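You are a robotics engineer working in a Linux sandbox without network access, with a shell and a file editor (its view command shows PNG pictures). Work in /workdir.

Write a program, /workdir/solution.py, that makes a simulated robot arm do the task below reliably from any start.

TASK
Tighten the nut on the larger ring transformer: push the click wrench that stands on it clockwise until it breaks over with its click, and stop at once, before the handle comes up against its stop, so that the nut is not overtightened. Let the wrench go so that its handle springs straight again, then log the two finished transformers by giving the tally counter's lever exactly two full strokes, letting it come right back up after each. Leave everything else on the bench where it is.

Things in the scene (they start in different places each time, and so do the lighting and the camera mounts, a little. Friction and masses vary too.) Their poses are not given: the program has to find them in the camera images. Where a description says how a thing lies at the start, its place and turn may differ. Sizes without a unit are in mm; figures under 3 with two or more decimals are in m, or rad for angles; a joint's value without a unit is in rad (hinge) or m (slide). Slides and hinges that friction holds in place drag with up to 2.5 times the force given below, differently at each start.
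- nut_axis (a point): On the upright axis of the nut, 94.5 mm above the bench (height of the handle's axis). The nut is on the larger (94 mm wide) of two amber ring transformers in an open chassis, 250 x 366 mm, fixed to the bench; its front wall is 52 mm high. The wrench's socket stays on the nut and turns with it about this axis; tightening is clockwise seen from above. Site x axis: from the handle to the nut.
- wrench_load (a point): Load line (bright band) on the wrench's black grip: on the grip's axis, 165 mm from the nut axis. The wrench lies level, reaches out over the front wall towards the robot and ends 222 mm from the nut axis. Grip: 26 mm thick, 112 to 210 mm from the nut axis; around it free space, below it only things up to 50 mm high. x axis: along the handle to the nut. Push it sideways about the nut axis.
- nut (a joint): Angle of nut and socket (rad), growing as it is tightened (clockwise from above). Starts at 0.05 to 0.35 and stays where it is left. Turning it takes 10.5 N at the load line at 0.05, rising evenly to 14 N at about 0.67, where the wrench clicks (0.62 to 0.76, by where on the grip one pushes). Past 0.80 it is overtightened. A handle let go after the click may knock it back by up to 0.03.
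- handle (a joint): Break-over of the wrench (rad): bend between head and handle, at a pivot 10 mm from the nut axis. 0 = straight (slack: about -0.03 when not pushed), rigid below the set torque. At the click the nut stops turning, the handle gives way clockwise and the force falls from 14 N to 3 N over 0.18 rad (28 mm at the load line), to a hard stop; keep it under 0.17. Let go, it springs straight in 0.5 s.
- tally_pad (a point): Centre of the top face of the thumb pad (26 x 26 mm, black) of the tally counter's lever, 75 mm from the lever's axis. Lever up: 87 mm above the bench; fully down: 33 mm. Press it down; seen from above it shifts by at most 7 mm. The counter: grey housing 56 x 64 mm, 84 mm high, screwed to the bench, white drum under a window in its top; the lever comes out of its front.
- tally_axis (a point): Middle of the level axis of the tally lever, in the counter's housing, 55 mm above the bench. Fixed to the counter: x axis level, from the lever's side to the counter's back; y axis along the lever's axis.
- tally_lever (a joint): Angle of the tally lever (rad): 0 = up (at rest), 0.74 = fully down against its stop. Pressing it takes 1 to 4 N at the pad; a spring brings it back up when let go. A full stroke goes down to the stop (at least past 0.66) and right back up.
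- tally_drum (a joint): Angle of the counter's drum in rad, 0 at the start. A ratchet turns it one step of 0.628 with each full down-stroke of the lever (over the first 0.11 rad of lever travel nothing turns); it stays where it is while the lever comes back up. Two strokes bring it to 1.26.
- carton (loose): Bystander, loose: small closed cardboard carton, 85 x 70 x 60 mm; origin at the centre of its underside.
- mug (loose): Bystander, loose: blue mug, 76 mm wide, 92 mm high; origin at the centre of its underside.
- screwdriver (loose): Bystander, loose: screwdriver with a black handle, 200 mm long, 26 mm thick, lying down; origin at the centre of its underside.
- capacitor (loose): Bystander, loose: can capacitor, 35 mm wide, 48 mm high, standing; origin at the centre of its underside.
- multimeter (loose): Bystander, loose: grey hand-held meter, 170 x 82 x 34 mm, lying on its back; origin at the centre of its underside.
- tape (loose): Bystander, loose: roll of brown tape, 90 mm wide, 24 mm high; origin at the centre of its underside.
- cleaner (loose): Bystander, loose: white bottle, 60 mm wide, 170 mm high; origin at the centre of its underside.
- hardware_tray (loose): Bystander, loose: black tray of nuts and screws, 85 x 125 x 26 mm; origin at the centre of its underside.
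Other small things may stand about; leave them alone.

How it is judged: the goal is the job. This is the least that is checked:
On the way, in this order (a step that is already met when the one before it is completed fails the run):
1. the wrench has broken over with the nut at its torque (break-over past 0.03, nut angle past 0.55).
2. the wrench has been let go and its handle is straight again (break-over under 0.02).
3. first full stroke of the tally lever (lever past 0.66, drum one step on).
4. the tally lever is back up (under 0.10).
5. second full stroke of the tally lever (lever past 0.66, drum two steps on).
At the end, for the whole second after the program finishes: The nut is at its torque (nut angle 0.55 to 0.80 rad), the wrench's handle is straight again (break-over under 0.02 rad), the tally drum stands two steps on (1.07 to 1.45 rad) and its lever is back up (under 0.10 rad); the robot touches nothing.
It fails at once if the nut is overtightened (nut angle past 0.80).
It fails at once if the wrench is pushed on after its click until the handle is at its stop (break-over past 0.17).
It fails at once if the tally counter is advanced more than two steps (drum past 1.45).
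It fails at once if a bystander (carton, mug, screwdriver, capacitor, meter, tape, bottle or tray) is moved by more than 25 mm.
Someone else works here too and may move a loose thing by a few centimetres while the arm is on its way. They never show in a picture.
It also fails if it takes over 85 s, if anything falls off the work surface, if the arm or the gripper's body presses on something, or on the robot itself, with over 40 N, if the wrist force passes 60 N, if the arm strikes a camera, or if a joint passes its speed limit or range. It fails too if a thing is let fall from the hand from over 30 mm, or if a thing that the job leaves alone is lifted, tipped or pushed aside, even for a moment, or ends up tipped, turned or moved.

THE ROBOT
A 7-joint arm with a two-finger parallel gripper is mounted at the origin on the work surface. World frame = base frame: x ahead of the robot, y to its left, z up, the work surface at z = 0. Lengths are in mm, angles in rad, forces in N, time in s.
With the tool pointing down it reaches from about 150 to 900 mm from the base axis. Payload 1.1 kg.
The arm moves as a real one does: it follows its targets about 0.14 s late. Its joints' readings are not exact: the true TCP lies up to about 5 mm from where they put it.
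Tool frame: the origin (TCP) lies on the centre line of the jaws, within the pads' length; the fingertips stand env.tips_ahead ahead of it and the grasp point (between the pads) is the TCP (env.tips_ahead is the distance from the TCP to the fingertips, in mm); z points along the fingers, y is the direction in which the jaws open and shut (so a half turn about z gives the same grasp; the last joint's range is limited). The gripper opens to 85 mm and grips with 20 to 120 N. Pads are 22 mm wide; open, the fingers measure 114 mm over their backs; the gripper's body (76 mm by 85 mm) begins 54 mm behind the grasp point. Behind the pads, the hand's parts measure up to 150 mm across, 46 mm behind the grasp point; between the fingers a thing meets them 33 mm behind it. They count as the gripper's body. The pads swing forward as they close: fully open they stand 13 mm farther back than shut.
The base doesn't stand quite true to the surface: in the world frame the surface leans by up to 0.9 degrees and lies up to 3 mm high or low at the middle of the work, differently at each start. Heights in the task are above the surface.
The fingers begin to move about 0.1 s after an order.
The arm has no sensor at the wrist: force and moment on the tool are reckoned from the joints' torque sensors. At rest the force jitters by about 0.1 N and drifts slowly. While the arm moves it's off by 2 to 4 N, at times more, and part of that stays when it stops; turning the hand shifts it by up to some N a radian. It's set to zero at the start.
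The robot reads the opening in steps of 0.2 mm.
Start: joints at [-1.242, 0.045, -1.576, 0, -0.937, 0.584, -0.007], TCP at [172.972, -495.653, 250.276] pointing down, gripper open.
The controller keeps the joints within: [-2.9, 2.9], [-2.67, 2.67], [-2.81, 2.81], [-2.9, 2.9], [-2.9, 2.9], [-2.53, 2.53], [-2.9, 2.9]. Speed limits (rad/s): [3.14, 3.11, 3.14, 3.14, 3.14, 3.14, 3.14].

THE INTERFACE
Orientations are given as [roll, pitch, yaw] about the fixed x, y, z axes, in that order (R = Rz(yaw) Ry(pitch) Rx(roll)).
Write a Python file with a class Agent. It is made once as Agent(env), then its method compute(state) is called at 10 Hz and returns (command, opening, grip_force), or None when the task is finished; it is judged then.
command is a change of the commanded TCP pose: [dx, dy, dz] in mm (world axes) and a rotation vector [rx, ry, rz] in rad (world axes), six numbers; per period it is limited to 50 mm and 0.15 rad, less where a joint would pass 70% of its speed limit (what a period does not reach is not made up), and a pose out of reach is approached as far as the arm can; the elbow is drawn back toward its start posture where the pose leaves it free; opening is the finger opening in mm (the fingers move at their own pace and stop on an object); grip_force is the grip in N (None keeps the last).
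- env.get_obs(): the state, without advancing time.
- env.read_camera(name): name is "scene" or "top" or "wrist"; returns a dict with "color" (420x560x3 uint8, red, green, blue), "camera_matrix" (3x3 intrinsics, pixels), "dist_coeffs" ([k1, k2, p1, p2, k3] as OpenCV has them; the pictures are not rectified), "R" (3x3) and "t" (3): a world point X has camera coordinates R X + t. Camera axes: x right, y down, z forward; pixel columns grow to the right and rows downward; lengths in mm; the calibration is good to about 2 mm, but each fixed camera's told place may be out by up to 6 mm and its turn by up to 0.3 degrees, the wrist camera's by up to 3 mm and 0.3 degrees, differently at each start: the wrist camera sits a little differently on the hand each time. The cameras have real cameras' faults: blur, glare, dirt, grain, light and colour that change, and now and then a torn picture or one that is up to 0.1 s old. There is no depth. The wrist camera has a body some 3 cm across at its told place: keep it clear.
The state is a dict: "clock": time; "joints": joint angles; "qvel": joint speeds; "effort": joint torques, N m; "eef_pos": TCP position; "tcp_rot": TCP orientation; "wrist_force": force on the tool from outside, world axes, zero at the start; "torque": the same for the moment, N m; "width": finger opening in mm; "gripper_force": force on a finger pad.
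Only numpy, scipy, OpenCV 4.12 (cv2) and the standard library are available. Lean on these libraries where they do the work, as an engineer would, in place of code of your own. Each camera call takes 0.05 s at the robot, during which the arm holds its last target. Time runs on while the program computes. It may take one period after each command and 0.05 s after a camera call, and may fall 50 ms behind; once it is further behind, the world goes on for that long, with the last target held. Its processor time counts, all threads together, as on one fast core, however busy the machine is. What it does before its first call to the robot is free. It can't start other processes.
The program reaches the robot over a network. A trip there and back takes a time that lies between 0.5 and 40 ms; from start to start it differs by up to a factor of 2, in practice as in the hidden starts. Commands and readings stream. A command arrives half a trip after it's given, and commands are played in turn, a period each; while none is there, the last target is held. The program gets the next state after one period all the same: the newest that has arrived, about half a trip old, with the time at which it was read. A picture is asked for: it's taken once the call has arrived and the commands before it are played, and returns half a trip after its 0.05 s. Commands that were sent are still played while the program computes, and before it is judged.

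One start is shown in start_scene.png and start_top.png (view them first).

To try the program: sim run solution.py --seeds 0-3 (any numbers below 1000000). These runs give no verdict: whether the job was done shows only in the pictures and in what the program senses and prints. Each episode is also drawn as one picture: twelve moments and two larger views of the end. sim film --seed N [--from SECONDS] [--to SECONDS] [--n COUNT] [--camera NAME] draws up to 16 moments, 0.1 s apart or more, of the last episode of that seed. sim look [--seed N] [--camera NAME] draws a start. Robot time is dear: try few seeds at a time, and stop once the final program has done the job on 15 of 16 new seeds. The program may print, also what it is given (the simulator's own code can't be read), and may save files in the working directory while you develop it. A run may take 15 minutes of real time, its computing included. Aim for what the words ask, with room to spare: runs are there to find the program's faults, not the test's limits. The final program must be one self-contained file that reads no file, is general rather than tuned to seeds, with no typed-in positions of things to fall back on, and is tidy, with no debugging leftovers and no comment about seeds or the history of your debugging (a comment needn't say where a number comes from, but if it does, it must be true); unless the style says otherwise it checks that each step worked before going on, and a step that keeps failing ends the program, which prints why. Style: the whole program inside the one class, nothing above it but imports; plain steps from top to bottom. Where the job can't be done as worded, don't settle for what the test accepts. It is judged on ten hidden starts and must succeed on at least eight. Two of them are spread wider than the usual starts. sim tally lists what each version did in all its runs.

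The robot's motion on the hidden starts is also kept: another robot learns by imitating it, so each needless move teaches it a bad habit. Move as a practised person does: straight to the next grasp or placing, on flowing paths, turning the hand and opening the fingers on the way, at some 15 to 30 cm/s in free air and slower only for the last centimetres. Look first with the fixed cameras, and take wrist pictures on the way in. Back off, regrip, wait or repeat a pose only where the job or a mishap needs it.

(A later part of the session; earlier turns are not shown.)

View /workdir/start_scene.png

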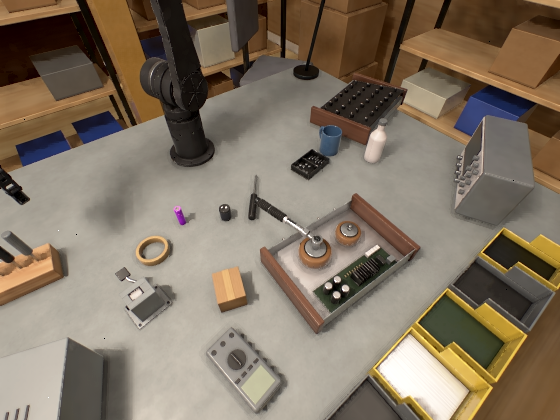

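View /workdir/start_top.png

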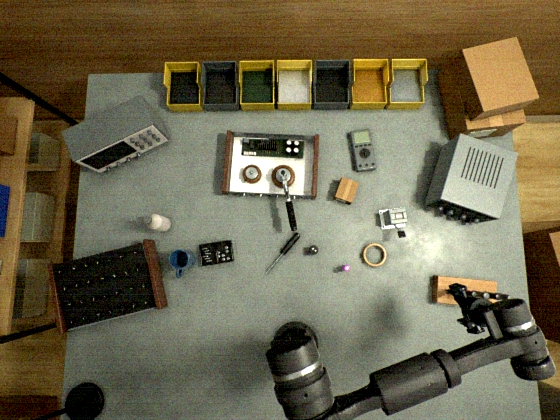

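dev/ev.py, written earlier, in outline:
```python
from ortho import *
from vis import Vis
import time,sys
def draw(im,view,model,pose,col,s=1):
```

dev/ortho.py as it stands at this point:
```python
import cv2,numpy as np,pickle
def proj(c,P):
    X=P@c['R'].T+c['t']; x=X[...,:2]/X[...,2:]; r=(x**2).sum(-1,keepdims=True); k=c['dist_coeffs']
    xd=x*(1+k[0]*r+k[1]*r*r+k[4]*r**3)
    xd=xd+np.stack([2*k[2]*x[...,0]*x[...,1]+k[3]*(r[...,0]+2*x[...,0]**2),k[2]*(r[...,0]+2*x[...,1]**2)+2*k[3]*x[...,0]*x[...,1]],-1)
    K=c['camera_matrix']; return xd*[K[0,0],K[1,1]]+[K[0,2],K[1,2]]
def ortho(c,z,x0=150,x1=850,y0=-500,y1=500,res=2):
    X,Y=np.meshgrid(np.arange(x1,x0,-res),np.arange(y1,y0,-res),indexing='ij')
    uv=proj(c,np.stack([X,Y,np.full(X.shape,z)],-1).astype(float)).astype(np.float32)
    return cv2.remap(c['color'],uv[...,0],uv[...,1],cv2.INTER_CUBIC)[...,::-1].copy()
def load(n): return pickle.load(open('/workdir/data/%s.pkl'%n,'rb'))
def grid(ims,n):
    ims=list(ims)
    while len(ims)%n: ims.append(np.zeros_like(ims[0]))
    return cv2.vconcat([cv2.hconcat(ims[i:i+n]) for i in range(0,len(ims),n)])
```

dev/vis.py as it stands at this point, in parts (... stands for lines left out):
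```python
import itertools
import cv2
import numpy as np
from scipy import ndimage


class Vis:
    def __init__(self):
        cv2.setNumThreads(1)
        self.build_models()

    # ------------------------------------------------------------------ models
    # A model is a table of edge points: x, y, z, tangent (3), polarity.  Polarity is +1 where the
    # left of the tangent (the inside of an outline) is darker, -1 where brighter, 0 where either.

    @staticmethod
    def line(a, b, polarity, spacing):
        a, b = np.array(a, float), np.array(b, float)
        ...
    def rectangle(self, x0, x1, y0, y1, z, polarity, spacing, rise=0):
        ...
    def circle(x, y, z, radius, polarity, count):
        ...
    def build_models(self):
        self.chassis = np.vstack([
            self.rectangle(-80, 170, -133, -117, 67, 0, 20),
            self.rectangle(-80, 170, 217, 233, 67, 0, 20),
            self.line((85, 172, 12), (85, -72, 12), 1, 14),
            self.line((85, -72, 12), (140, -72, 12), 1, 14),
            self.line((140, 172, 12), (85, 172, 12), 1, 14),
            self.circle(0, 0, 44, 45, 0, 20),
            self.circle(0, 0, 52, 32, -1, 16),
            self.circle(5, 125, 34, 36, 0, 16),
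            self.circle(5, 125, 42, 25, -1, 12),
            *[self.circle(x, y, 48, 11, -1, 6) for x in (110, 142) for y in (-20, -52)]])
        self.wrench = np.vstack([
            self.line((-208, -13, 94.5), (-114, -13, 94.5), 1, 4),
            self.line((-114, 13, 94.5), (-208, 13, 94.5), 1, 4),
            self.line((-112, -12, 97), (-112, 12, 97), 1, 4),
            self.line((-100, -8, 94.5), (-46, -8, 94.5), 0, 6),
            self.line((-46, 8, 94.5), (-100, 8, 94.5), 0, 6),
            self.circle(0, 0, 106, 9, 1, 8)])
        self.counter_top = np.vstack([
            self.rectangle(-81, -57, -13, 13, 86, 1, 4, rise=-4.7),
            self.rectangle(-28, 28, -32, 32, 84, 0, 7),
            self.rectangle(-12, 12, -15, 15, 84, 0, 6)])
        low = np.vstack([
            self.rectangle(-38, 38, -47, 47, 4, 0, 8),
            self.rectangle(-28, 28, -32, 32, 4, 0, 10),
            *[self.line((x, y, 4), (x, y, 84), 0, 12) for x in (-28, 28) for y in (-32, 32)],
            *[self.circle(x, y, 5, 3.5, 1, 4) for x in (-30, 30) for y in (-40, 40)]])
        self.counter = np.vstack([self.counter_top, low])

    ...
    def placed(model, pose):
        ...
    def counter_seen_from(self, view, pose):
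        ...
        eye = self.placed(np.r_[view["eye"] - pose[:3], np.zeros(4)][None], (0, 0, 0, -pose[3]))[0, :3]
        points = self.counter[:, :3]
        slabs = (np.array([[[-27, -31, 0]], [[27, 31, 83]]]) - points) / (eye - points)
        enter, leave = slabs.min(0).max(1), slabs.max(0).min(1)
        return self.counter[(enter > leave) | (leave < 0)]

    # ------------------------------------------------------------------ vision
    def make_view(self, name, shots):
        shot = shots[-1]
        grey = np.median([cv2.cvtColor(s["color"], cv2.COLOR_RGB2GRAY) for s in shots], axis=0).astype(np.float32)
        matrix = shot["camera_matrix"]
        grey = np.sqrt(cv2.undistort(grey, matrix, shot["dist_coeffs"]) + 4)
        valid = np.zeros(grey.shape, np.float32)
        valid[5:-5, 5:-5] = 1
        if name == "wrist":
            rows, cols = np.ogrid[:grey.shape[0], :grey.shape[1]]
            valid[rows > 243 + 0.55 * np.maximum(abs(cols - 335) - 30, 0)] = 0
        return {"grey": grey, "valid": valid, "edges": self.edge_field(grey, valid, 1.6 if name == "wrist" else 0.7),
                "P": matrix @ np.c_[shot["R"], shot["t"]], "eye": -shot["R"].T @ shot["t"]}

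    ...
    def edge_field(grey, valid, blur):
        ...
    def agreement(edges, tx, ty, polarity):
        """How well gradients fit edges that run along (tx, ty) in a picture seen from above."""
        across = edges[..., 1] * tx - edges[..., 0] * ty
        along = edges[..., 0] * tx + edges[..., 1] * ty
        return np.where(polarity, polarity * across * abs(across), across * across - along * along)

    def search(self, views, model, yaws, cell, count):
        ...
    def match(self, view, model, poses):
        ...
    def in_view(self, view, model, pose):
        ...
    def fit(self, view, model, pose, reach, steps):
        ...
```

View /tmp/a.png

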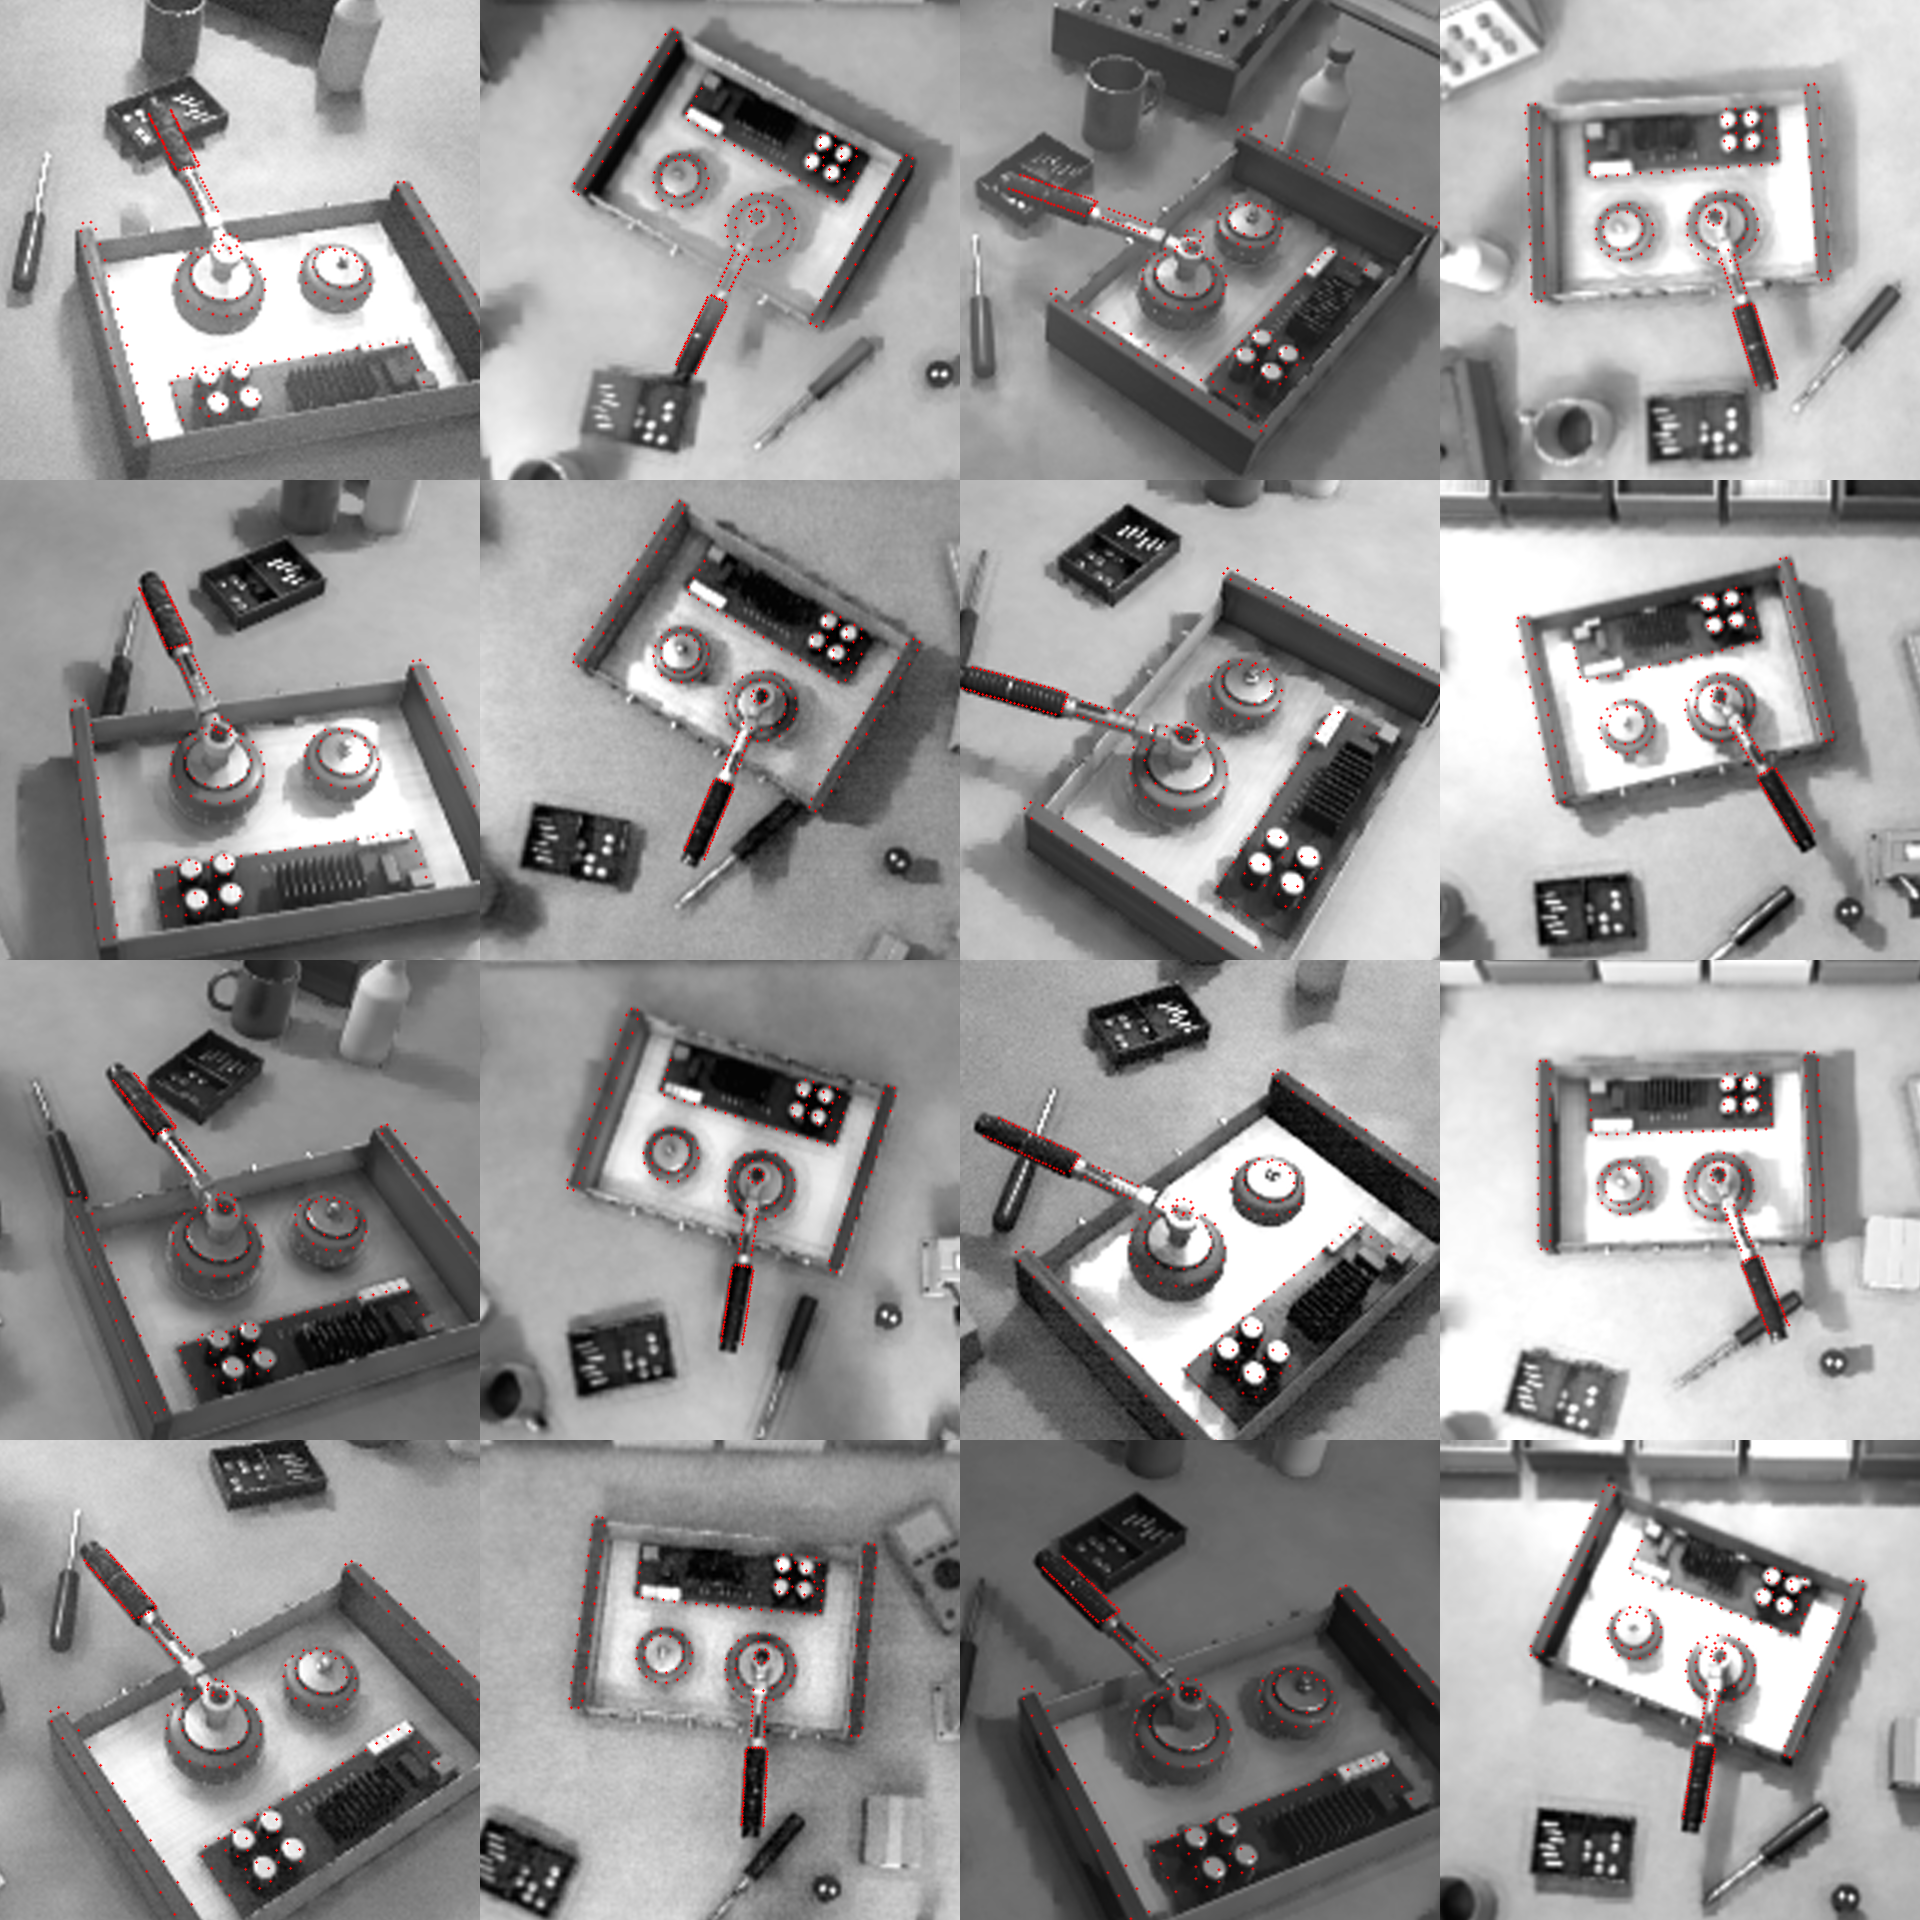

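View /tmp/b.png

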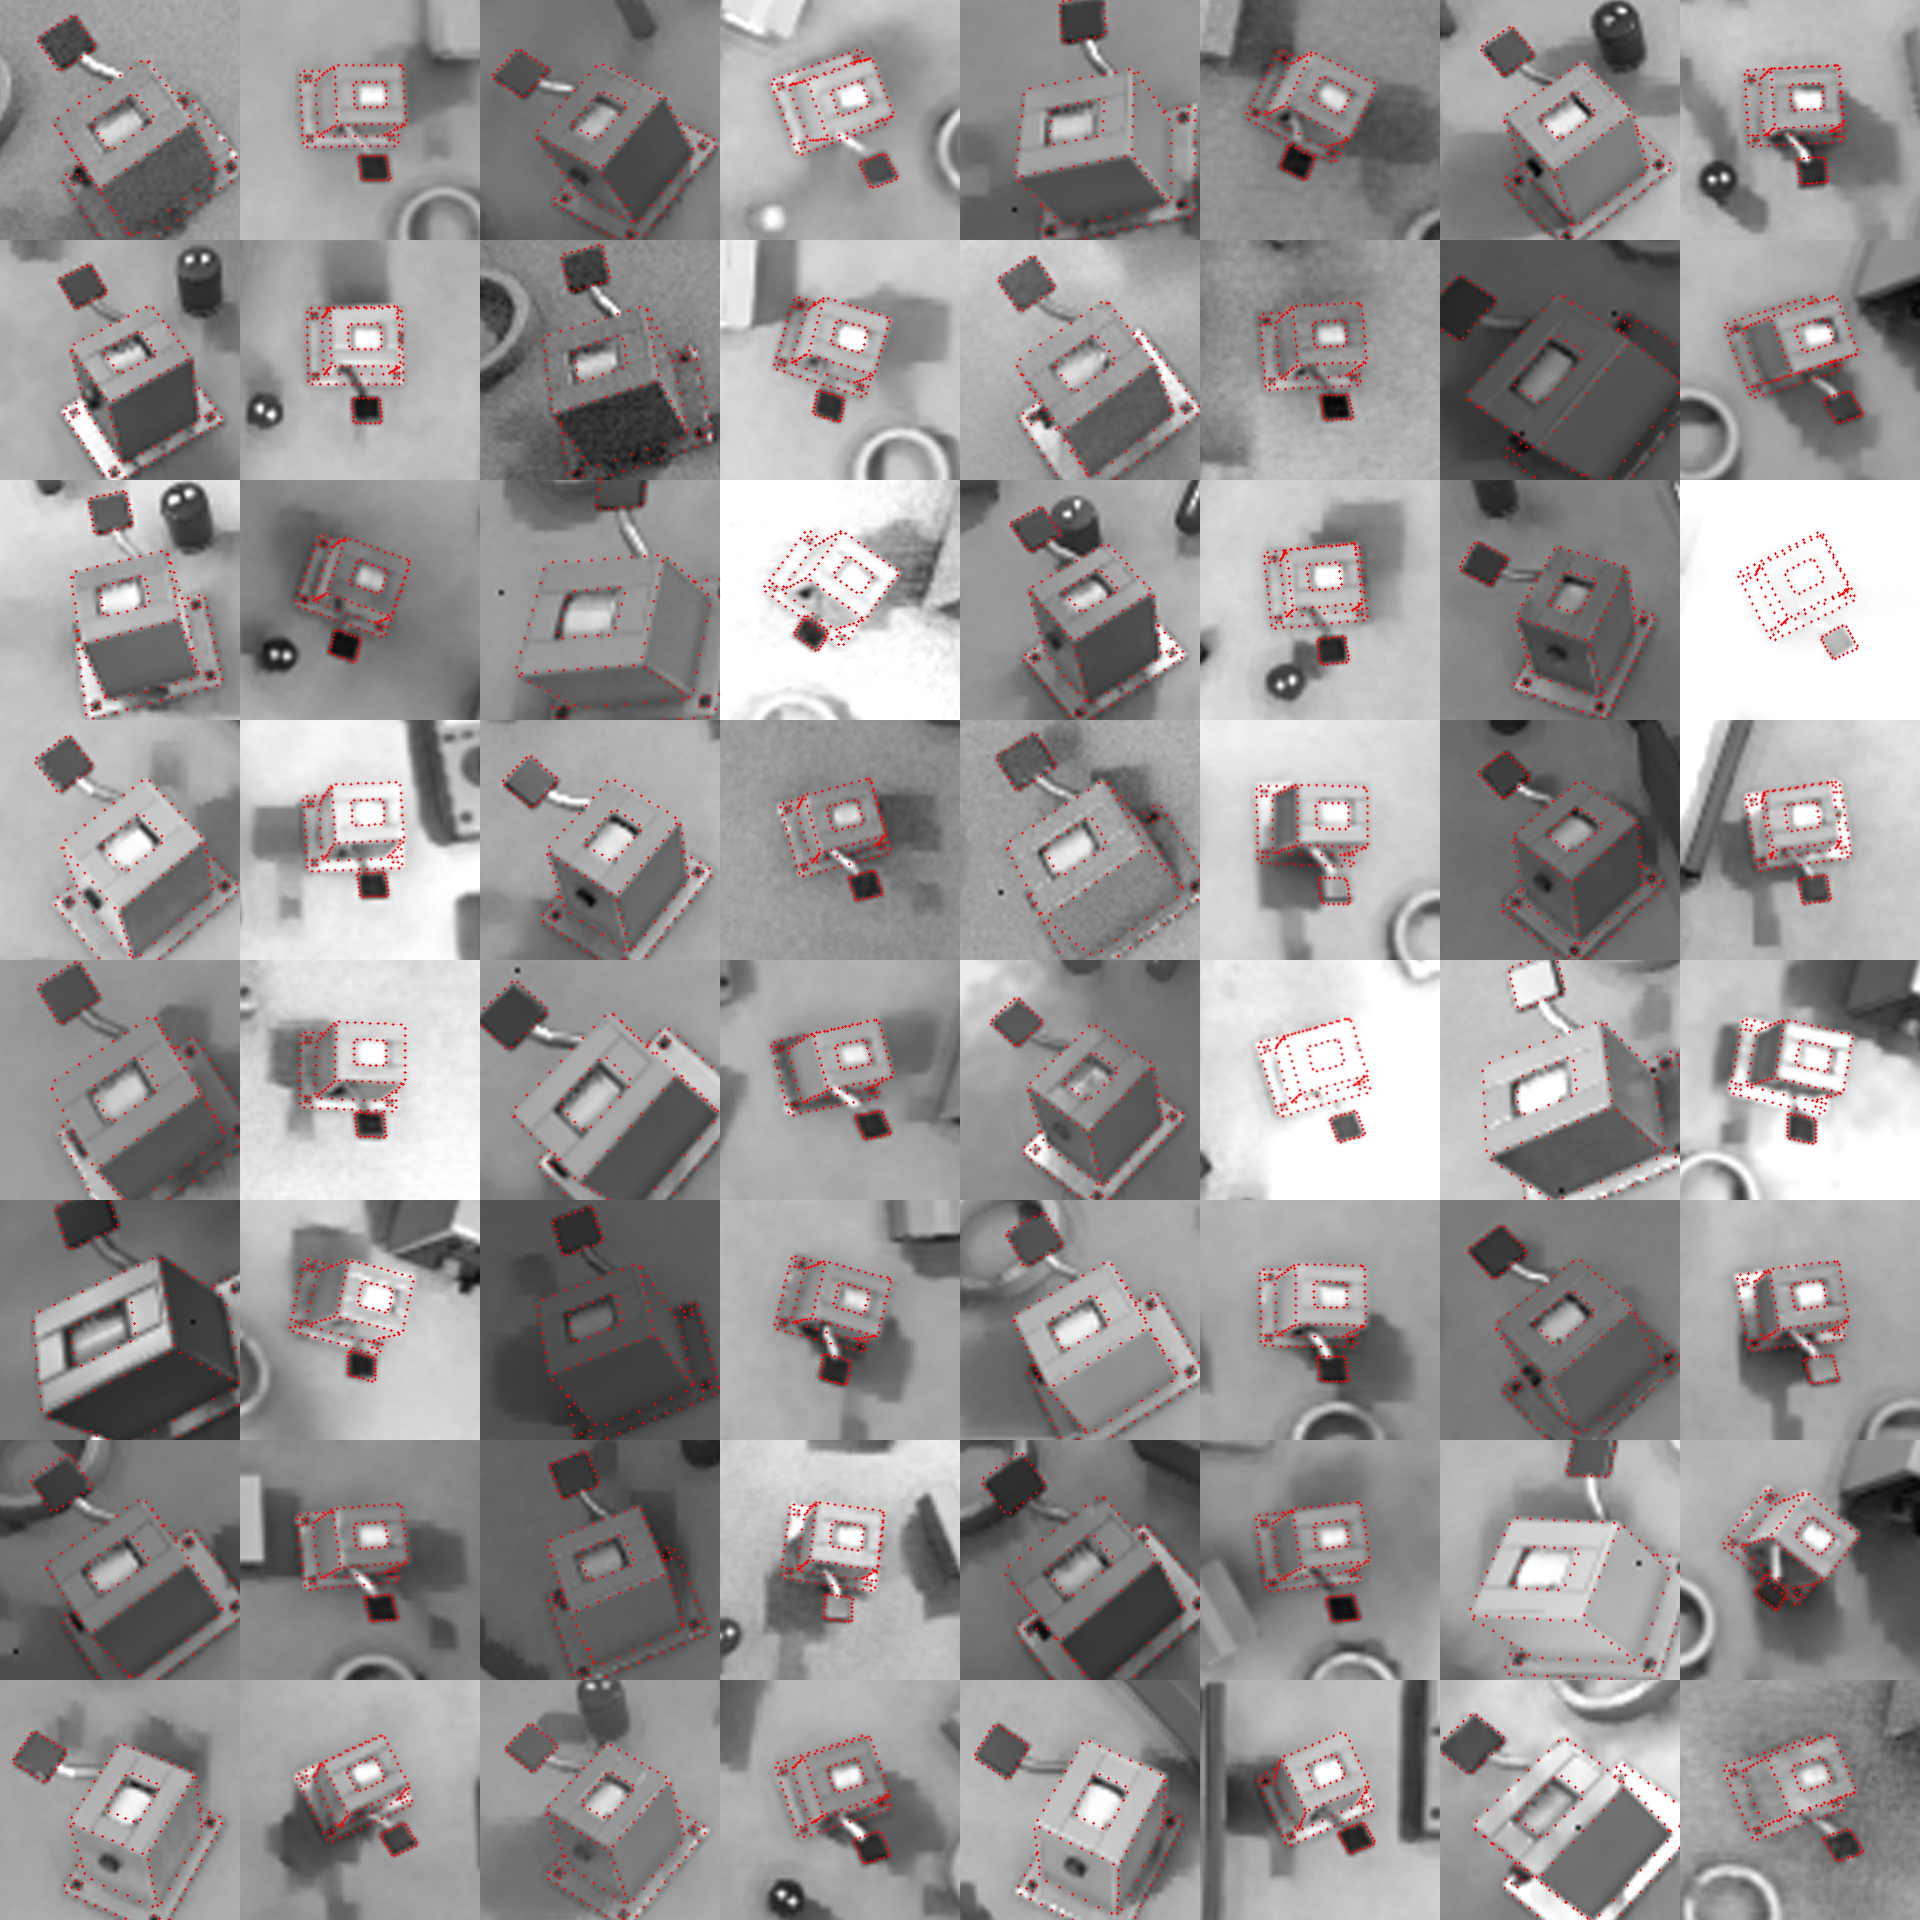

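```bash
cd /workdir/dev; cat > cal.py <<'E'
from ev import *
res=pickle.load(open('/tmp/res.pkl','rb'))
log,pics=load('ex4')
items=[]
for i in range(32):
    d=load('s%d'%i)
    for k,n in enumerate(('scene','top')): items.append([V.make_view(n,d[n]),res[i][0][k][0],1,n,res[i][1]])
for i in (5,6,7,8,9): items.append([V.make_view('wrist',[pics[i][2]]),np.array([611,135,0,-.313]),6,'wrist',.125])
P=dict(cz=62,ro=-133,ri=-117,li=217,lo=233,cf=-80,cb=170,px=85,pr=-72,pl=172,pz=12,Rz=44,Rr=45,Wz=52,Wr=32,sx=5,sy=125,rz=34,rr=36,wz=42,wr=25,kx=110,ky=-20,kz=48,kd=32,kr=11,hz=106,hr=9,gz=94.5)
def build(p):
    g=type('o',(),p)
    return np.vstack([V.line((g.cf,y,g.cz),(g.cb,y,g.cz),0,18) for y in (g.ro,g.ri,g.li,g.lo)]+[
    V.line((g.cf,a,g.cz),(g.cf,b,g.cz),0,8) for a,b in((g.ro,g.ri),(g.li,g.lo))]+[V.line((g.cb,a,g.cz),(g.cb,b,g.cz),0,8) for a,b in((g.ro,g.ri),(g.li,g.lo))]+[
    V.line((g.px,g.pl,g.pz),(g.px,g.pr,g.pz),1,14),V.line((g.px,g.pr,g.pz),(140,g.pr,g.pz),1,14),V.line((140,g.pl,g.pz),(g.px,g.pl,g.pz),1,14),
    V.circle(0,0,g.Rz,g.Rr,0,20),V.circle(0,0,g.Wz,g.Wr,-1,16),V.circle(g.sx,g.sy,g.rz,g.rr,0,16),V.circle(g.sx,g.sy,g.wz,g.wr,-1,12),V.circle(0,0,g.hz,g.hr,1,8)]+
    [V.circle(x,y,g.kz,g.kr,-1,6) for x in (g.kx,g.kx+g.kd) for y in (g.ky,g.ky-g.kd)])
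def tot(m): return sum(it[2]*V.match(it[0],m,it[1][None])[0] for it in items)
for rnd in range(5):
    m=build(P)
    for it in items: it[1],s=V.fit(it[0],m,it[1],(6,6,0,.03),(2,2,1 if it[3]=='wrist' else 0,.01))
    for k in P:
        if k=='gz':continue
        ds=np.array([0,-1,1,-2,2,-4,4,-6,6])*(1 if rnd<3 else .5)
        P[k]+=float(ds[np.argmax([tot(build(dict(P,**{k:P[k]+d}))) for d in ds])])
    print(tot(build(P)),P)
    print(np.mean([items[2*i+1][1]-items[2*i][1] for i in range(32)],0),[it[1] for it in items[64:]])
for i in range(32):
    rel=np.arange(-.2,.55,.005); print([round(float(rel[V.match(it[0],V.wrench,it[1]+np.outer(rel,[0,0,0,1])).argmax()]),3) for it in items[2*i:2*i+2]],end=' ')
E
OMP_NUM_THREADS=1 OPENBLAS_NUM_THREADS=1 python3 cal.py
```

```text
47.114662 {'cz': 62.0, 'ro': -134.0, 'ri': -117.0, 'li': 217.0, 'lo': 233.0, 'cf': -79.0, 'cb': 171.0, 'px': 85.0, 'pr': -78.0, 'pl': 176.0, 'pz': 12.0, 'Rz': 43.0, 'Rr': 45.0, 'Wz': 54.0, 'Wr': 30.0, 'sx': 6.0, 'sy': 126.0, 'rz': 36.0, 'rr': 37.0, 'wz': 44.0, 'wr': 24.0, 'kx': 108.0, 'ky': -14.0, 'kz': 49.0, 'kd': 31.0, 'kr': 10.0, 'hz': 100.0, 'hr': 9.0, 'gz': 94.5}
[ 3.47 -4.12  0.    0.01] [array([613.  , 134.3 ,   2.65,  -0.33]), array([608.2 , 132.5 ,   3.15,  -0.32]), array([610.3 , 132.  ,   3.15,  -0.32]), array([611.  , 131.  ,  -0.45,  -0.31]), array([610.3 , 131.  ,  -0.45,  -0.31])]
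50.425316 {'cz': 63.0, 'ro': -134.0, 'ri': -117.0, 'li': 217.0, 'lo': 233.0, 'cf': -78.0, 'cb': 171.0, 'px': 85.0, 'pr': -76.0, 'pl': 178.0, 'pz': 12.0, 'Rz': 43.0, 'Rr': 45.0, 'Wz': 53.0, 'Wr': 29.0, 'sx': 6.0, 'sy': 126.0, 'rz': 37.0, 'rr': 37.0, 'wz': 44.0, 'wr': 24.0, 'kx': 107.0, 'ky': -14.0, 'kz': 50.0, 'kd': 31.0, 'kr': 10.0, 'hz': 96.0, 'hr': 9.0, 'gz': 94.5}
[ 3.31 -3.98  0.    0.01] [array([612.1 , 133.9 ,   1.3 ,  -0.34]), array([609.2 , 132.5 ,   2.8 ,  -0.32]), array([609.7 , 131.4 ,   5.05,  -0.32]), array([610.2 , 130.5 ,   2.7 ,  -0.32]), array([611.7 , 131.  ,   1.35,  -0.33])]
51.21318 {'cz': 63.0, 'ro': -134.0, 'ri': -117.0, 'li': 217.0, 'lo': 233.0, 'cf': -78.0, 'cb': 171.0, 'px': 84.0, 'pr': -76.0, 'pl': 178.0, 'pz': 12.0, 'Rz': 43.0, 'Rr': 45.0, 'Wz': 53.0, 'Wr': 29.0, 'sx': 6.0, 'sy': 126.0, 'rz': 37.0, 'rr': 37.0, 'wz': 44.0, 'wr': 24.0, 'kx': 107.0, 'ky': -15.0, 'kz': 51.0, 'kd': 30.0, 'kr': 10.0, 'hz': 96.0, 'hr': 9.0, 'gz': 94.5}
[ 3.25 -3.77  0.    0.01] [array([611.6 , 133.9 ,   1.05,  -0.34]), array([609.2 , 132.5 ,   3.65,  -0.32]), array([610.  , 130.9 ,   4.95,  -0.32]), array([610.5 , 130.8 ,   5.15,  -0.32]), array([611.7 , 130.8 ,   0.4 ,  -0.34])]
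51.499714 {'cz': 63.0, 'ro': -134.0, 'ri': -117.0, 'li': 217.5, 'lo': 233.5, 'cf': -78.0, 'cb': 171.0, 'px': 84.0, 'pr': -76.0, 'pl': 178.0, 'pz': 12.0, 'Rz': 43.0, 'Rr': 45.0, 'Wz': 53.0, 'Wr': 29.0, 'sx': 5.5, 'sy': 126.0, 'rz': 36.5, 'rr': 37.0, 'wz': 44.0, 'wr': 24.0, 'kx': 106.5, 'ky': -15.5, 'kz': 51.0, 'kd': 30.0, 'kr': 9.5, 'hz': 96.5, 'hr': 8.5, 'gz': 94.5}
[ 3.06 -3.62  0.    0.  ] [array([611.6 , 133.9 ,   0.95,  -0.34]), array([609.5 , 132.5 ,   4.55,  -0.33]), array([610.  , 131.2 ,   5.1 ,  -0.32]), array([610.2 , 130.8 ,   5.3 ,  -0.32]), array([611.7 , 130.8 ,   0.65,  -0.34])]
51.656754 {'cz': 63.0, 'ro': -134.0, 'ri': -117.0, 'li': 217.5, 'lo': 233.5, 'cf': -78.0, 'cb': 171.0, 'px': 84.0, 'pr': -76.0, 'pl': 178.0, 'pz': 12.0, 'Rz': 43.0, 'Rr': 45.0, 'Wz': 53.0, 'Wr': 29.0, 'sx': 5.5, 'sy': 126.0, 'rz': 36.5, 'rr': 37.0, 'wz': 44.0, 'wr': 24.0, 'kx': 106.5, 'ky': -15.5, 'kz': 51.0, 'kd': 30.0, 'kr': 9.5, 'hz': 96.5, 'hr': 8.5, 'gz': 94.5}
[ 3.06 -3.61  0.    0.  ] [array([611.6 , 133.9 ,   1.1 ,  -0.34]), array([609.5 , 132.  ,   4.95,  -0.32]), array([610.2 , 131.2 ,   5.35,  -0.32]), array([610.7 , 130.8 ,   5.2 ,  -0.32]), array([611.7 , 130.8 ,   0.65,  -0.34])]
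[0.145, 0.085] [0.29, 0.235] [0.165, 0.15] [0.33, 0.285] [0.15, 0.14] [0.365, 0.325] [0.05, 0.03] [0.275, 0.245] [0.115, 0.055] [0.15, 0.11] [0.22, 0.165] [0.315, 0.265] [0.2, 0.16] [0.22, 0.17] [0.16, 0.115] [0.175, 0.155] [0.17, 0.125] [0.315, 0.26] [0.355, 0.305] [0.26, 0.24] [0.29, 0.195] [0.155, 0.14] [0.22, 0.19] [0.16, 0.125] [0.275, 0.24] [0.155, 0.235] [0.115, 0.075] [0.09, 0.05] [0.445, 0.305] [0.295, 0.255] [0.125, 0.09] [0.165, 0.13]
```

```bash
cd /workdir/dev; python3 - <<'E'
s=open('cal.py').read()
s=s.replace("def build(p):","""P={'cz': 63.0, 'ro': -134.0, 'ri': -117.0, 'li': 217.5, 'lo': 233.5, 'cf': -78.0, 'cb': 171.0, 'px': 84.0, 'pr': -76.0, 'pl': 178.0, 'pz': 12.0, 'Rz': 43.0, 'Rr': 45.0, 'Wz': 53.0, 'Wr': 29.0, 'sx': 5.5, 'sy': 126.0, 'rz': 36.5, 'rr': 37.0, 'wz': 44.0, 'wr': 24.0, 'kx': 106.5, 'ky': -15.5, 'kz': 51.0, 'kd': 30.0, 'kr': 9.5, 'hz': 96.5, 'hr': 8.5, 'gz': 94.5}
for k in P:
    if k[1]=='z' and k!='gz': P[k]+=7
for it in items:
    if it[3]=='scene': it[1]=it[1]+[3,-4,0,0]
def build(p):""")
open('cal.py','w').write(s)
E
OMP_NUM_THREADS=1 OPENBLAS_NUM_THREADS=1 python3 cal.py | tail -3
```

```text
51.70235 {'cz': 69.0, 'ro': -133.0, 'ri': -116.0, 'li': 216.0, 'lo': 232.0, 'cf': -78.0, 'cb': 169.5, 'px': 83.0, 'pr': -75.5, 'pl': 176.5, 'pz': 20.0, 'Rz': 50.0, 'Rr': 44.5, 'Wz': 60.0, 'Wr': 29.0, 'sx': 5.5, 'sy': 125.0, 'rz': 43.5, 'rr': 36.5, 'wz': 50.5, 'wr': 23.5, 'kx': 105.5, 'ky': -15.5, 'kz': 58.0, 'kd': 30.0, 'kr': 9.5, 'hz': 103.0, 'hr': 8.5, 'gz': 94.5}
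[-1.19  0.19  0.    0.  ] [array([611.  , 131.9 ,  -3.15,  -0.34]), array([609.9 , 131.1 ,   0.  ,  -0.32]), array([610.5 , 131.2 ,   1.65,  -0.32]), array([611.  , 131.  ,   0.6 ,  -0.32]), array([610.9 , 130.4 ,  -5.15,  -0.33])]
[0.105, 0.075] [0.26, 0.225] [0.155, 0.15] [0.31, 0.295] [0.13, 0.135] [0.34, 0.325] [0.04, 0.03] [0.245, 0.24] [0.075, 0.05] [0.115, 0.105] [0.19, 0.155] [0.28, 0.265] [0.165, 0.16] [0.18, 0.165] [0.135, 0.12] [0.15, 0.15] [0.14, 0.125] [0.285, 0.255] [0.325, 0.305] [0.235, 0.235] [0.24, 0.19] [0.13, 0.14] [0.195, 0.195] [0.14, 0.12] [0.255, 0.24] [0.13, 0.23] [0.095, 0.08] [0.055, 0.05] [0.435, 0.3] [0.275, 0.255] [0.095, 0.09] [0.14, 0.13]
```

```bash
cd /workdir; cat > solution.py <<'E'
import itertools

import cv2
import numpy as np


class Agent:
    """Tightens the nut with the click wrench, then logs two strokes on the tally counter.

    Both are done with the shut fingers.  Things are found by matching models of their edges, first
    in the fixed cameras, then in wrist pictures taken on the way in.  The click and the lever's
    stop are felt with the finger pads.  A pose is (x, y, z, yaw); lengths in mm, angles in rad.
    """

    PERIOD = 0.1
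    TRAVEL_SPEED = 280
    ACCELERATION = 450
    GRIP_FORCE = 60
    TOUCH = 0.12             # pad force that tells a contact

    HANDLE_HEIGHT = 94.5
    LOAD_RADIUS = 165
    PUSH_OFFSET = 27.5       # from the grip's axis to the TCP when the back of a finger touches the grip
    CLEARANCE = 12           # between finger and grip on the way down
    NUT_ZERO = 0.35          # yaw of the straight handle against the chassis at nut angle 0
    CLICK_ANGLE = 0.67
    CLICK_DROP = 0.12        # share of the peak force whose loss tells the click

    PAD_REACH = 71           # from the lever's axis to the middle of the thumb pad's sweep
    PAD_TOP = 91             # highest edge of the thumb pad, lever up
    STROKE = 54

    def __init__(self, env):
        cv2.setNumThreads(1)
        self.env = env
        self.build_models()
        self.steps = self.job()

    def compute(self, state):
        self.state = state
        try:
            return next(self.steps, None)
        except RuntimeError as fault:
            print("Stopped:", fault)
            return None

    # ------------------------------------------------------------------ the job

    def job(self):
        self.target = np.r_[self.state["eef_pos"], self.state["tcp_rot"][2]]
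        self.survey()
        yield from self.approach_wrench()
        yield from self.push_to_click()
        yield from self.let_wrench_go()
        yield from self.approach_counter()
        top = yield from self.touch_pad()
        stop = yield from self.press_lever(top - self.STROKE + 5)
        yield from self.let_lever_up(top, 4)
        yield from self.press_lever(stop + 1.5)
        yield from self.let_lever_up(top, 35)
        print("Done: nut tightened to the click, two strokes logged.")

    def survey(self):
        """Find chassis, wrench and counter in the fixed cameras."""
        for _ in range(3):
            views = [self.take_view("scene", 3), self.take_view("top", 3)]
            chassis = self.locate(views, self.chassis, lambda view, pose: self.chassis, 0.05, 6, 2)
            counter = self.locate(views, self.counter_top, self.counter_seen_from, 0.1, 4, 5)
            turns = np.arange(-0.1, 0.45, 0.005)
            wrench = sum(self.match(view, self.wrench, pose + np.outer(turns, (0, 0, 0, 1)))
                         for view, (pose, _) in zip(views, chassis))
            scores = [sum(score for _, score in chassis), wrench.max(), sum(score for _, score in counter)]
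            if min(scores) > 0.5:
                break
        else:
            raise RuntimeError("the fixed cameras do not show chassis, wrench and counter (scores %.2f, %.2f, %.2f)" % tuple(scores))
        chassis, self.counter_pose = (np.average([pose for pose, _ in fits], 0, [max(score, 0.01) ** 2 for _, score in fits])
                                      for fits in (chassis, counter))
        self.chassis_yaw = chassis[3]
        self.wrench_pose = chassis + (0, 0, 0, turns[wrench.argmax()])

    def approach_wrench(self):
        """Swing over the bench and come down beside the grip."""
        def goal():
            return self.beside_grip(self.wrench_pose[3], self.CLEARANCE)

        level = np.r_[0.4 * (goal() - self.target)[:2], 0, 0]
        yield from self.swoop(self.target + level, 150, goal, self.look_at_wrench, (150, 85), 0, 30)

    def push_to_click(self):
        """Push the grip round the nut axis and stop as soon as the force falls off its peak."""
        yaw, gap, speed, peak = self.wrench_pose[3], self.CLEARANCE, 30, 0
        while True:
            force, turned = self.state["gripper_force"], self.nut_angle(self.handle_yaw())
            if turned > self.CLICK_ANGLE - 0.15 and force > peak:
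                peak, self.click_yaw = force, self.handle_yaw()
            if peak > 2 and force < (1 - self.CLICK_DROP) * peak:
                print("Click at a nut angle of about %.2f." % self.nut_angle(self.click_yaw))
                return
            if turned > self.CLICK_ANGLE + 0.11 or force > 14:
                yield from self.let_wrench_go()
                raise RuntimeError("no click was felt (nut angle about %.2f, pad force %.1f N)" % (turned, force))
            speed = min(speed + 15, np.interp(self.CLICK_ANGLE - self.nut_angle(yaw), (0.02, 0.14), (24, 60)))
            closing = min(gap, speed * self.PERIOD)
            gap -= closing
            yaw -= (speed * self.PERIOD - closing) / self.LOAD_RADIUS
            yield self.command(self.beside_grip(yaw, gap))

    def let_wrench_go(self):
        """Ease back along the arc until the handle has straightened and no longer follows the finger."""
        yaw = pushed_to = self.target[3]
        speed = 30
        while self.state["gripper_force"] > self.TOUCH and yaw < pushed_to + 0.2:
            yaw += speed * self.PERIOD / self.LOAD_RADIUS
            speed = min(speed + 20, 70)
            yield self.command(self.beside_grip(yaw, 0))

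    def approach_counter(self):
        """Rise clear of the wrench, arc over to the counter and come down on to its thumb pad."""
        def goal():
            x, y, z, yaw = self.counter_pose
            return np.array([x - self.PAD_REACH * np.cos(yaw), y - self.PAD_REACH * np.sin(yaw),
                             z + self.PAD_TOP + self.env.tips_ahead + 8, yaw])

        yaw = self.target[3]
        away = self.target + (45 * np.sin(yaw), -45 * np.cos(yaw), 110, 0)
        yield from self.swoop(away, 110, goal, self.look_at_counter, (110, 50), 70, 45)

    def touch_pad(self):
        """Lower the fingertips until they feel the pad.  Returns the TCP height at which they meet it."""
        lowest = self.target[2] - 35
        height = self.state["eef_pos"][2]
        while self.state["gripper_force"] < self.TOUCH:
            if self.target[2] < lowest:
                raise RuntimeError("the thumb pad was not felt where it was seen")
            height = self.state["eef_pos"][2]
            yield self.lift(-45 * self.PERIOD)
        return (height + self.state["eef_pos"][2]) / 2

    def press_lever(self, slow_below):
        """Press the lever until its stop is felt.  Returns the TCP height of the stop."""
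        speed, spring = 30, 2.5
        while self.state["gripper_force"] < spring + 1:
            left = self.target[2] - slow_below
            if left < -16:
                raise RuntimeError("the lever's stop was not felt")
            speed = min(speed + 30, 100, 11 + 4.5 * max(left, 0))
            yield self.lift(-speed * self.PERIOD)
        stop = self.state["eef_pos"][2]
        if stop > slow_below + 8:
            raise RuntimeError("the lever is blocked above its stop")
        return stop

    def let_lever_up(self, top, clear):
        """Rise until the fingers are clear of the pad, feeling that the lever follows them all the way."""
        speed, followed = 0, 0
        while self.state["gripper_force"] > self.TOUCH or self.state["eef_pos"][2] < top + clear - 3:
            if self.state["gripper_force"] > self.TOUCH:
                followed = self.state["eef_pos"][2]
            left = top + clear - self.target[2]
            speed = min(speed + 40, 110, 20 + 5 * left)
            yield self.lift(min(speed * self.PERIOD, left))
        print("followed", followed - top)

    # ------------------------------------------------------------------ geometry of the wrench

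    def beside_grip(self, yaw, gap):
        """Hand pose that leaves a gap between the finger and the load line of a handle at this yaw."""
        along, left = np.array([np.cos(yaw), np.sin(yaw)]), np.array([-np.sin(yaw), np.cos(yaw)])
        place = self.wrench_pose[:2] - self.LOAD_RADIUS * along - (self.PUSH_OFFSET + gap) * left
        return np.r_[place, self.wrench_pose[2] + self.HANDLE_HEIGHT, yaw]

    def handle_yaw(self):
        """Yaw of the handle while the finger bears on it."""
        dx, dy = self.wrench_pose[:2] - self.state["eef_pos"][:2]
        return np.arctan2(dy, dx) - np.arcsin(self.PUSH_OFFSET / np.hypot(dx, dy))

    def nut_angle(self, handle_yaw):
        return self.NUT_ZERO + self.chassis_yaw - handle_yaw

    # ------------------------------------------------------------------ motion

    def command(self, pose):
        change, self.target = pose - self.target, pose
        return np.r_[change[:3], 0, 0, change[3]], 0, self.GRIP_FORCE

    def lift(self, height):
        return self.command(self.target + (0, 0, height, 0))

    def swoop(self, towards, drop, goal, look, look_at, speed, end_speed):
        """Follow a curve that sets out towards a point and comes straight down on goal().

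        A wrist picture is taken with each of the distances look_at left to go, and what it changes
        in the goal is blended in.  Without a good picture the hand halts above the goal to look again.
        """
        planned = goal()
        u = np.linspace(0, 1, 200)[:, None]
        path = ((1 - u) ** 3 * self.target + 3 * u * (1 - u) ** 2 * towards
                + 3 * u ** 2 * (1 - u) * (planned + (0, 0, drop, 0)) + u ** 3 * planned)
        run = np.r_[0, np.linalg.norm(np.diff(path[:, :3], axis=0), axis=1).cumsum()]
        left, looks, correction, views, seen, retries = run[-1], list(look_at), np.zeros(4), [], False, 0
        while left > 0:
            if looks and left <= looks[0]:
                looks.pop(0)
                views.append(self.take_view("wrist", 1))
                seen = look(views) or seen
            if not looks and not seen:
                retries += 1
                if retries > 5:
                    raise RuntimeError("the wrist camera does not show what the fixed cameras found")
                looks, views, speed = [left], [], 0
                yield self.lift(0)
                continue
            speed = min(speed + self.ACCELERATION * self.PERIOD, self.TRAVEL_SPEED, end_speed + 1.5 * left)
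            step = min(left, speed * self.PERIOD)
            correction += (goal() - planned - correction) * min(1, step / min(left, 35))
            left -= step
            yield self.command(np.array([np.interp(run[-1] - left, run, column) for column in path.T]) + correction)

    # ------------------------------------------------------------------ finding things

    def locate(self, views, outline, model_for, yaw_step, cell, tries):
        """Pose and score, in each view, of the place on the bench that fits a model best."""
        guesses = self.search(views, outline, np.arange(-1.1, 1.11, yaw_step), cell, tries)
        fits = [[self.fit(view, model_for(view, guess), guess, (10, 10, 0, yaw_step), (2.5, 2.5, 0, yaw_step / 3))
                 for view in views] for guess in guesses]
        return max(fits, key=lambda fit: sum(score for _, score in fit))

    def look_at_wrench(self, views):
        view = views[-1]
        middle = np.array([self.LOAD_RADIUS, 0, 0, 0, 0, 0, 0])
        load = self.placed(-middle[None], self.wrench_pose)[0, :3]
        model = self.in_view(view, self.wrench, self.wrench_pose) + middle
        if len(model) < 30:
            return False
        pose, score = self.fit(view, model, np.r_[load, self.wrench_pose[3]], (14, 14, 0, 0.04), (1.75, 1.75, 0, 0.02))
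        print("wrench", len(model), pose - np.r_[load, self.wrench_pose[3]], score)
        if score > 0.3:
            self.wrench_pose = np.r_[self.placed(middle[None], pose)[0, :3], pose[3]]
        return score > 0.3

    def look_at_counter(self, views):
        view = views[-1]
        model = self.in_view(view, self.counter_seen_from(view, self.counter_pose), self.counter_pose)
        if len(model) < 40:
            return False
        pose, score = self.fit(view, model, self.counter_pose, (14, 14, 0, 0.04), (2, 2, 3, 0.04))
        print("counter", len(model), pose - self.counter_pose, score)
        if score > 0.25:
            self.counter_pose = pose
        return score > 0.25

E
python3 - <<'E'
v=open('/workdir/dev/vis.py').read()
v=v[v.index("    # ------------------------------------------------------------------ models"):]
a=v.index("        self.chassis = np.vstack(["); b=v.index("        self.wrench = np")
v=v[:a]+'''        self.chassis = np.vstack([
            self.rectangle(-78, 170, -133, -117, 70, 0, 20),
            self.rectangle(-78, 170, 217, 233, 70, 0, 20),
            self.line((83, 176, 20), (83, -76, 20), 1, 14),
            self.line((83, -76, 20), (140, -76, 20), 1, 14),
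            self.line((140, 176, 20), (83, 176, 20), 1, 14),
            self.circle(0, 0, 51, 45, 0, 20),
            self.circle(0, 0, 61, 29, -1, 16),
            self.circle(5, 125, 44, 36.5, 0, 16),
            self.circle(5, 125, 51, 23.5, -1, 12),
            *[self.circle(x, y, 59, 10, -1, 6) for x in (105, 135) for y in (-15, -45)]])
'''+v[b:]
v=v.replace("self.circle(0, 0, 106, 9, 1, 8)","self.circle(0, 0, 104, 8.5, 1, 8)")
v=v.replace('''    def make_view(self, name, shots):
''','''    def take_view(self, name, count):
        shots = [self.env.read_camera(name) for _ in range(count)]
''')
v=v.replace("return np.where(polarity, polarity * across * abs(across), across * across - along * along)","return polarity * across * abs(across) + (1 - abs(polarity)) * (across * across - along * along)")
open('/workdir/solution.py','a').write(v)
E
cd dev; cat > off.py <<'E'
import sys; sys.path.insert(0,'/workdir')
from ortho import *
import solution,time
np.set_printoptions(precision=2,suppress=True,linewidth=200)
class Env:
    tips_ahead=19
    def read_camera(s,n): s.k+=1; return s.d[n][s.k%len(s.d[n])]
    k=0
env=Env(); A=solution.Agent(env)
def view(n,shots): env.d={n:shots}; return A.take_view(n,len(shots))
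E
cat > marg.py <<'E'
from off import *
res=pickle.load(open('/tmp/res.pkl','rb'))
VS=[[view(n,load('s%d'%i)[n]) for n in('scene','top')] for i in range(32)]
low=A.counter[len(A.counter_top):]
for pp,drum in [(1,0),(.5,0),(.25,0),(.5,1),(.25,1)]:
    A.counter_top=np.vstack([A.rectangle(-81,-57,-13,13,86,pp,4,rise=-4.7),A.rectangle(-28,28,-32,32,84,0,7)]+([A.rectangle(-9,9,-12,12,80,-1,5)] if drum else [A.rectangle(-12,12,-15,15,84,0,6)]))
    A.counter=np.vstack([A.counter_top,low]); T=[];F=[];R=[]
    for i,vs in enumerate(VS):
        gs=A.search(vs,A.counter_top,np.arange(-1.1,1.11,.1),4,5)
        sc=[sum(A.fit(v,A.counter_seen_from(v,g),g,(10,10,0,.1),(2.5,2.5,0,.033))[1] for v in vs) for g in gs]
        ok=[np.linalg.norm(g[:2]-res[i][2][0][0][:2])<20 for g in gs]
        T.append(max([s for s,o in zip(sc,ok) if o]+[0])); F.append(max(s for s,o in zip(sc,ok) if not o)); R.append(ok.index(True) if any(ok) else 9)
    T,F=np.array(T),np.array(F); print(pp,drum,np.sort(T)[:5],np.sort(F)[-4:],np.sort(T-F)[:6],np.mean(T-F),sorted(R)[-4:],[ (gs[k],sc[k]) for k in range(2)])
E
OMP_NUM_THREADS=1 OPENBLAS_NUM_THREADS=1 python3 marg.py
```

```text
1 0 [0.67 0.68 0.7  0.76 0.77] [0.58 0.58 0.59 0.59] [0.14 0.18 0.22 0.23 0.24 0.24] 0.34441701089963317 [0, 0, 0, 1] [(array([ 492. , -420. ,    0. ,    0.3]), 1.0354163348674774), (array([ 772., -228.,    0.,    0.]), 0.5577315092086792)]
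0.5 0 [0.67 0.69 0.69 0.75 0.76] [0.56 0.57 0.57 0.58] [0.16 0.21 0.22 0.24 0.25 0.25] 0.3526750535238534 [0, 0, 0, 0] [(array([ 492. , -420. ,    0. ,    0.3]), 1.0234806835651398), (array([ 772., -228.,    0.,    0.]), 0.5321306735277176)]
0.25 0 [0.67 0.69 0.7  0.74 0.75] [0.54 0.55 0.56 0.58] [0.18 0.23 0.23 0.25 0.25 0.25] 0.3561335322447121 [0, 0, 0, 0] [(array([ 492. , -420. ,    0. ,    0.3]), 1.0174695253372192), (array([ 772., -228.,    0.,    0.]), 0.5193311125040054)]
0.5 1 [0.69 0.72 0.72 0.77 0.81] [0.58 0.58 0.59 0.59] [0.15 0.21 0.27 0.27 0.27 0.28] 0.39413122087717056 [0, 0, 0, 0] [(array([ 492. , -420. ,    0. ,    0.3]), 1.0756617486476898), (array([ 776., -228.,    0.,    0.]), 0.5831777453422546)]
0.25 1 [0.7  0.72 0.72 0.76 0.8 ] [0.57 0.57 0.58 0.59] [0.17 0.23 0.26 0.27 0.27 0.28] 0.3973817778751254 [0, 0, 0, 0] [(array([ 492. , -420. ,    0. ,    0.3]), 1.069031536579132), (array([ 776., -228.,    0.,    0.]), 0.5687104612588882)]
```

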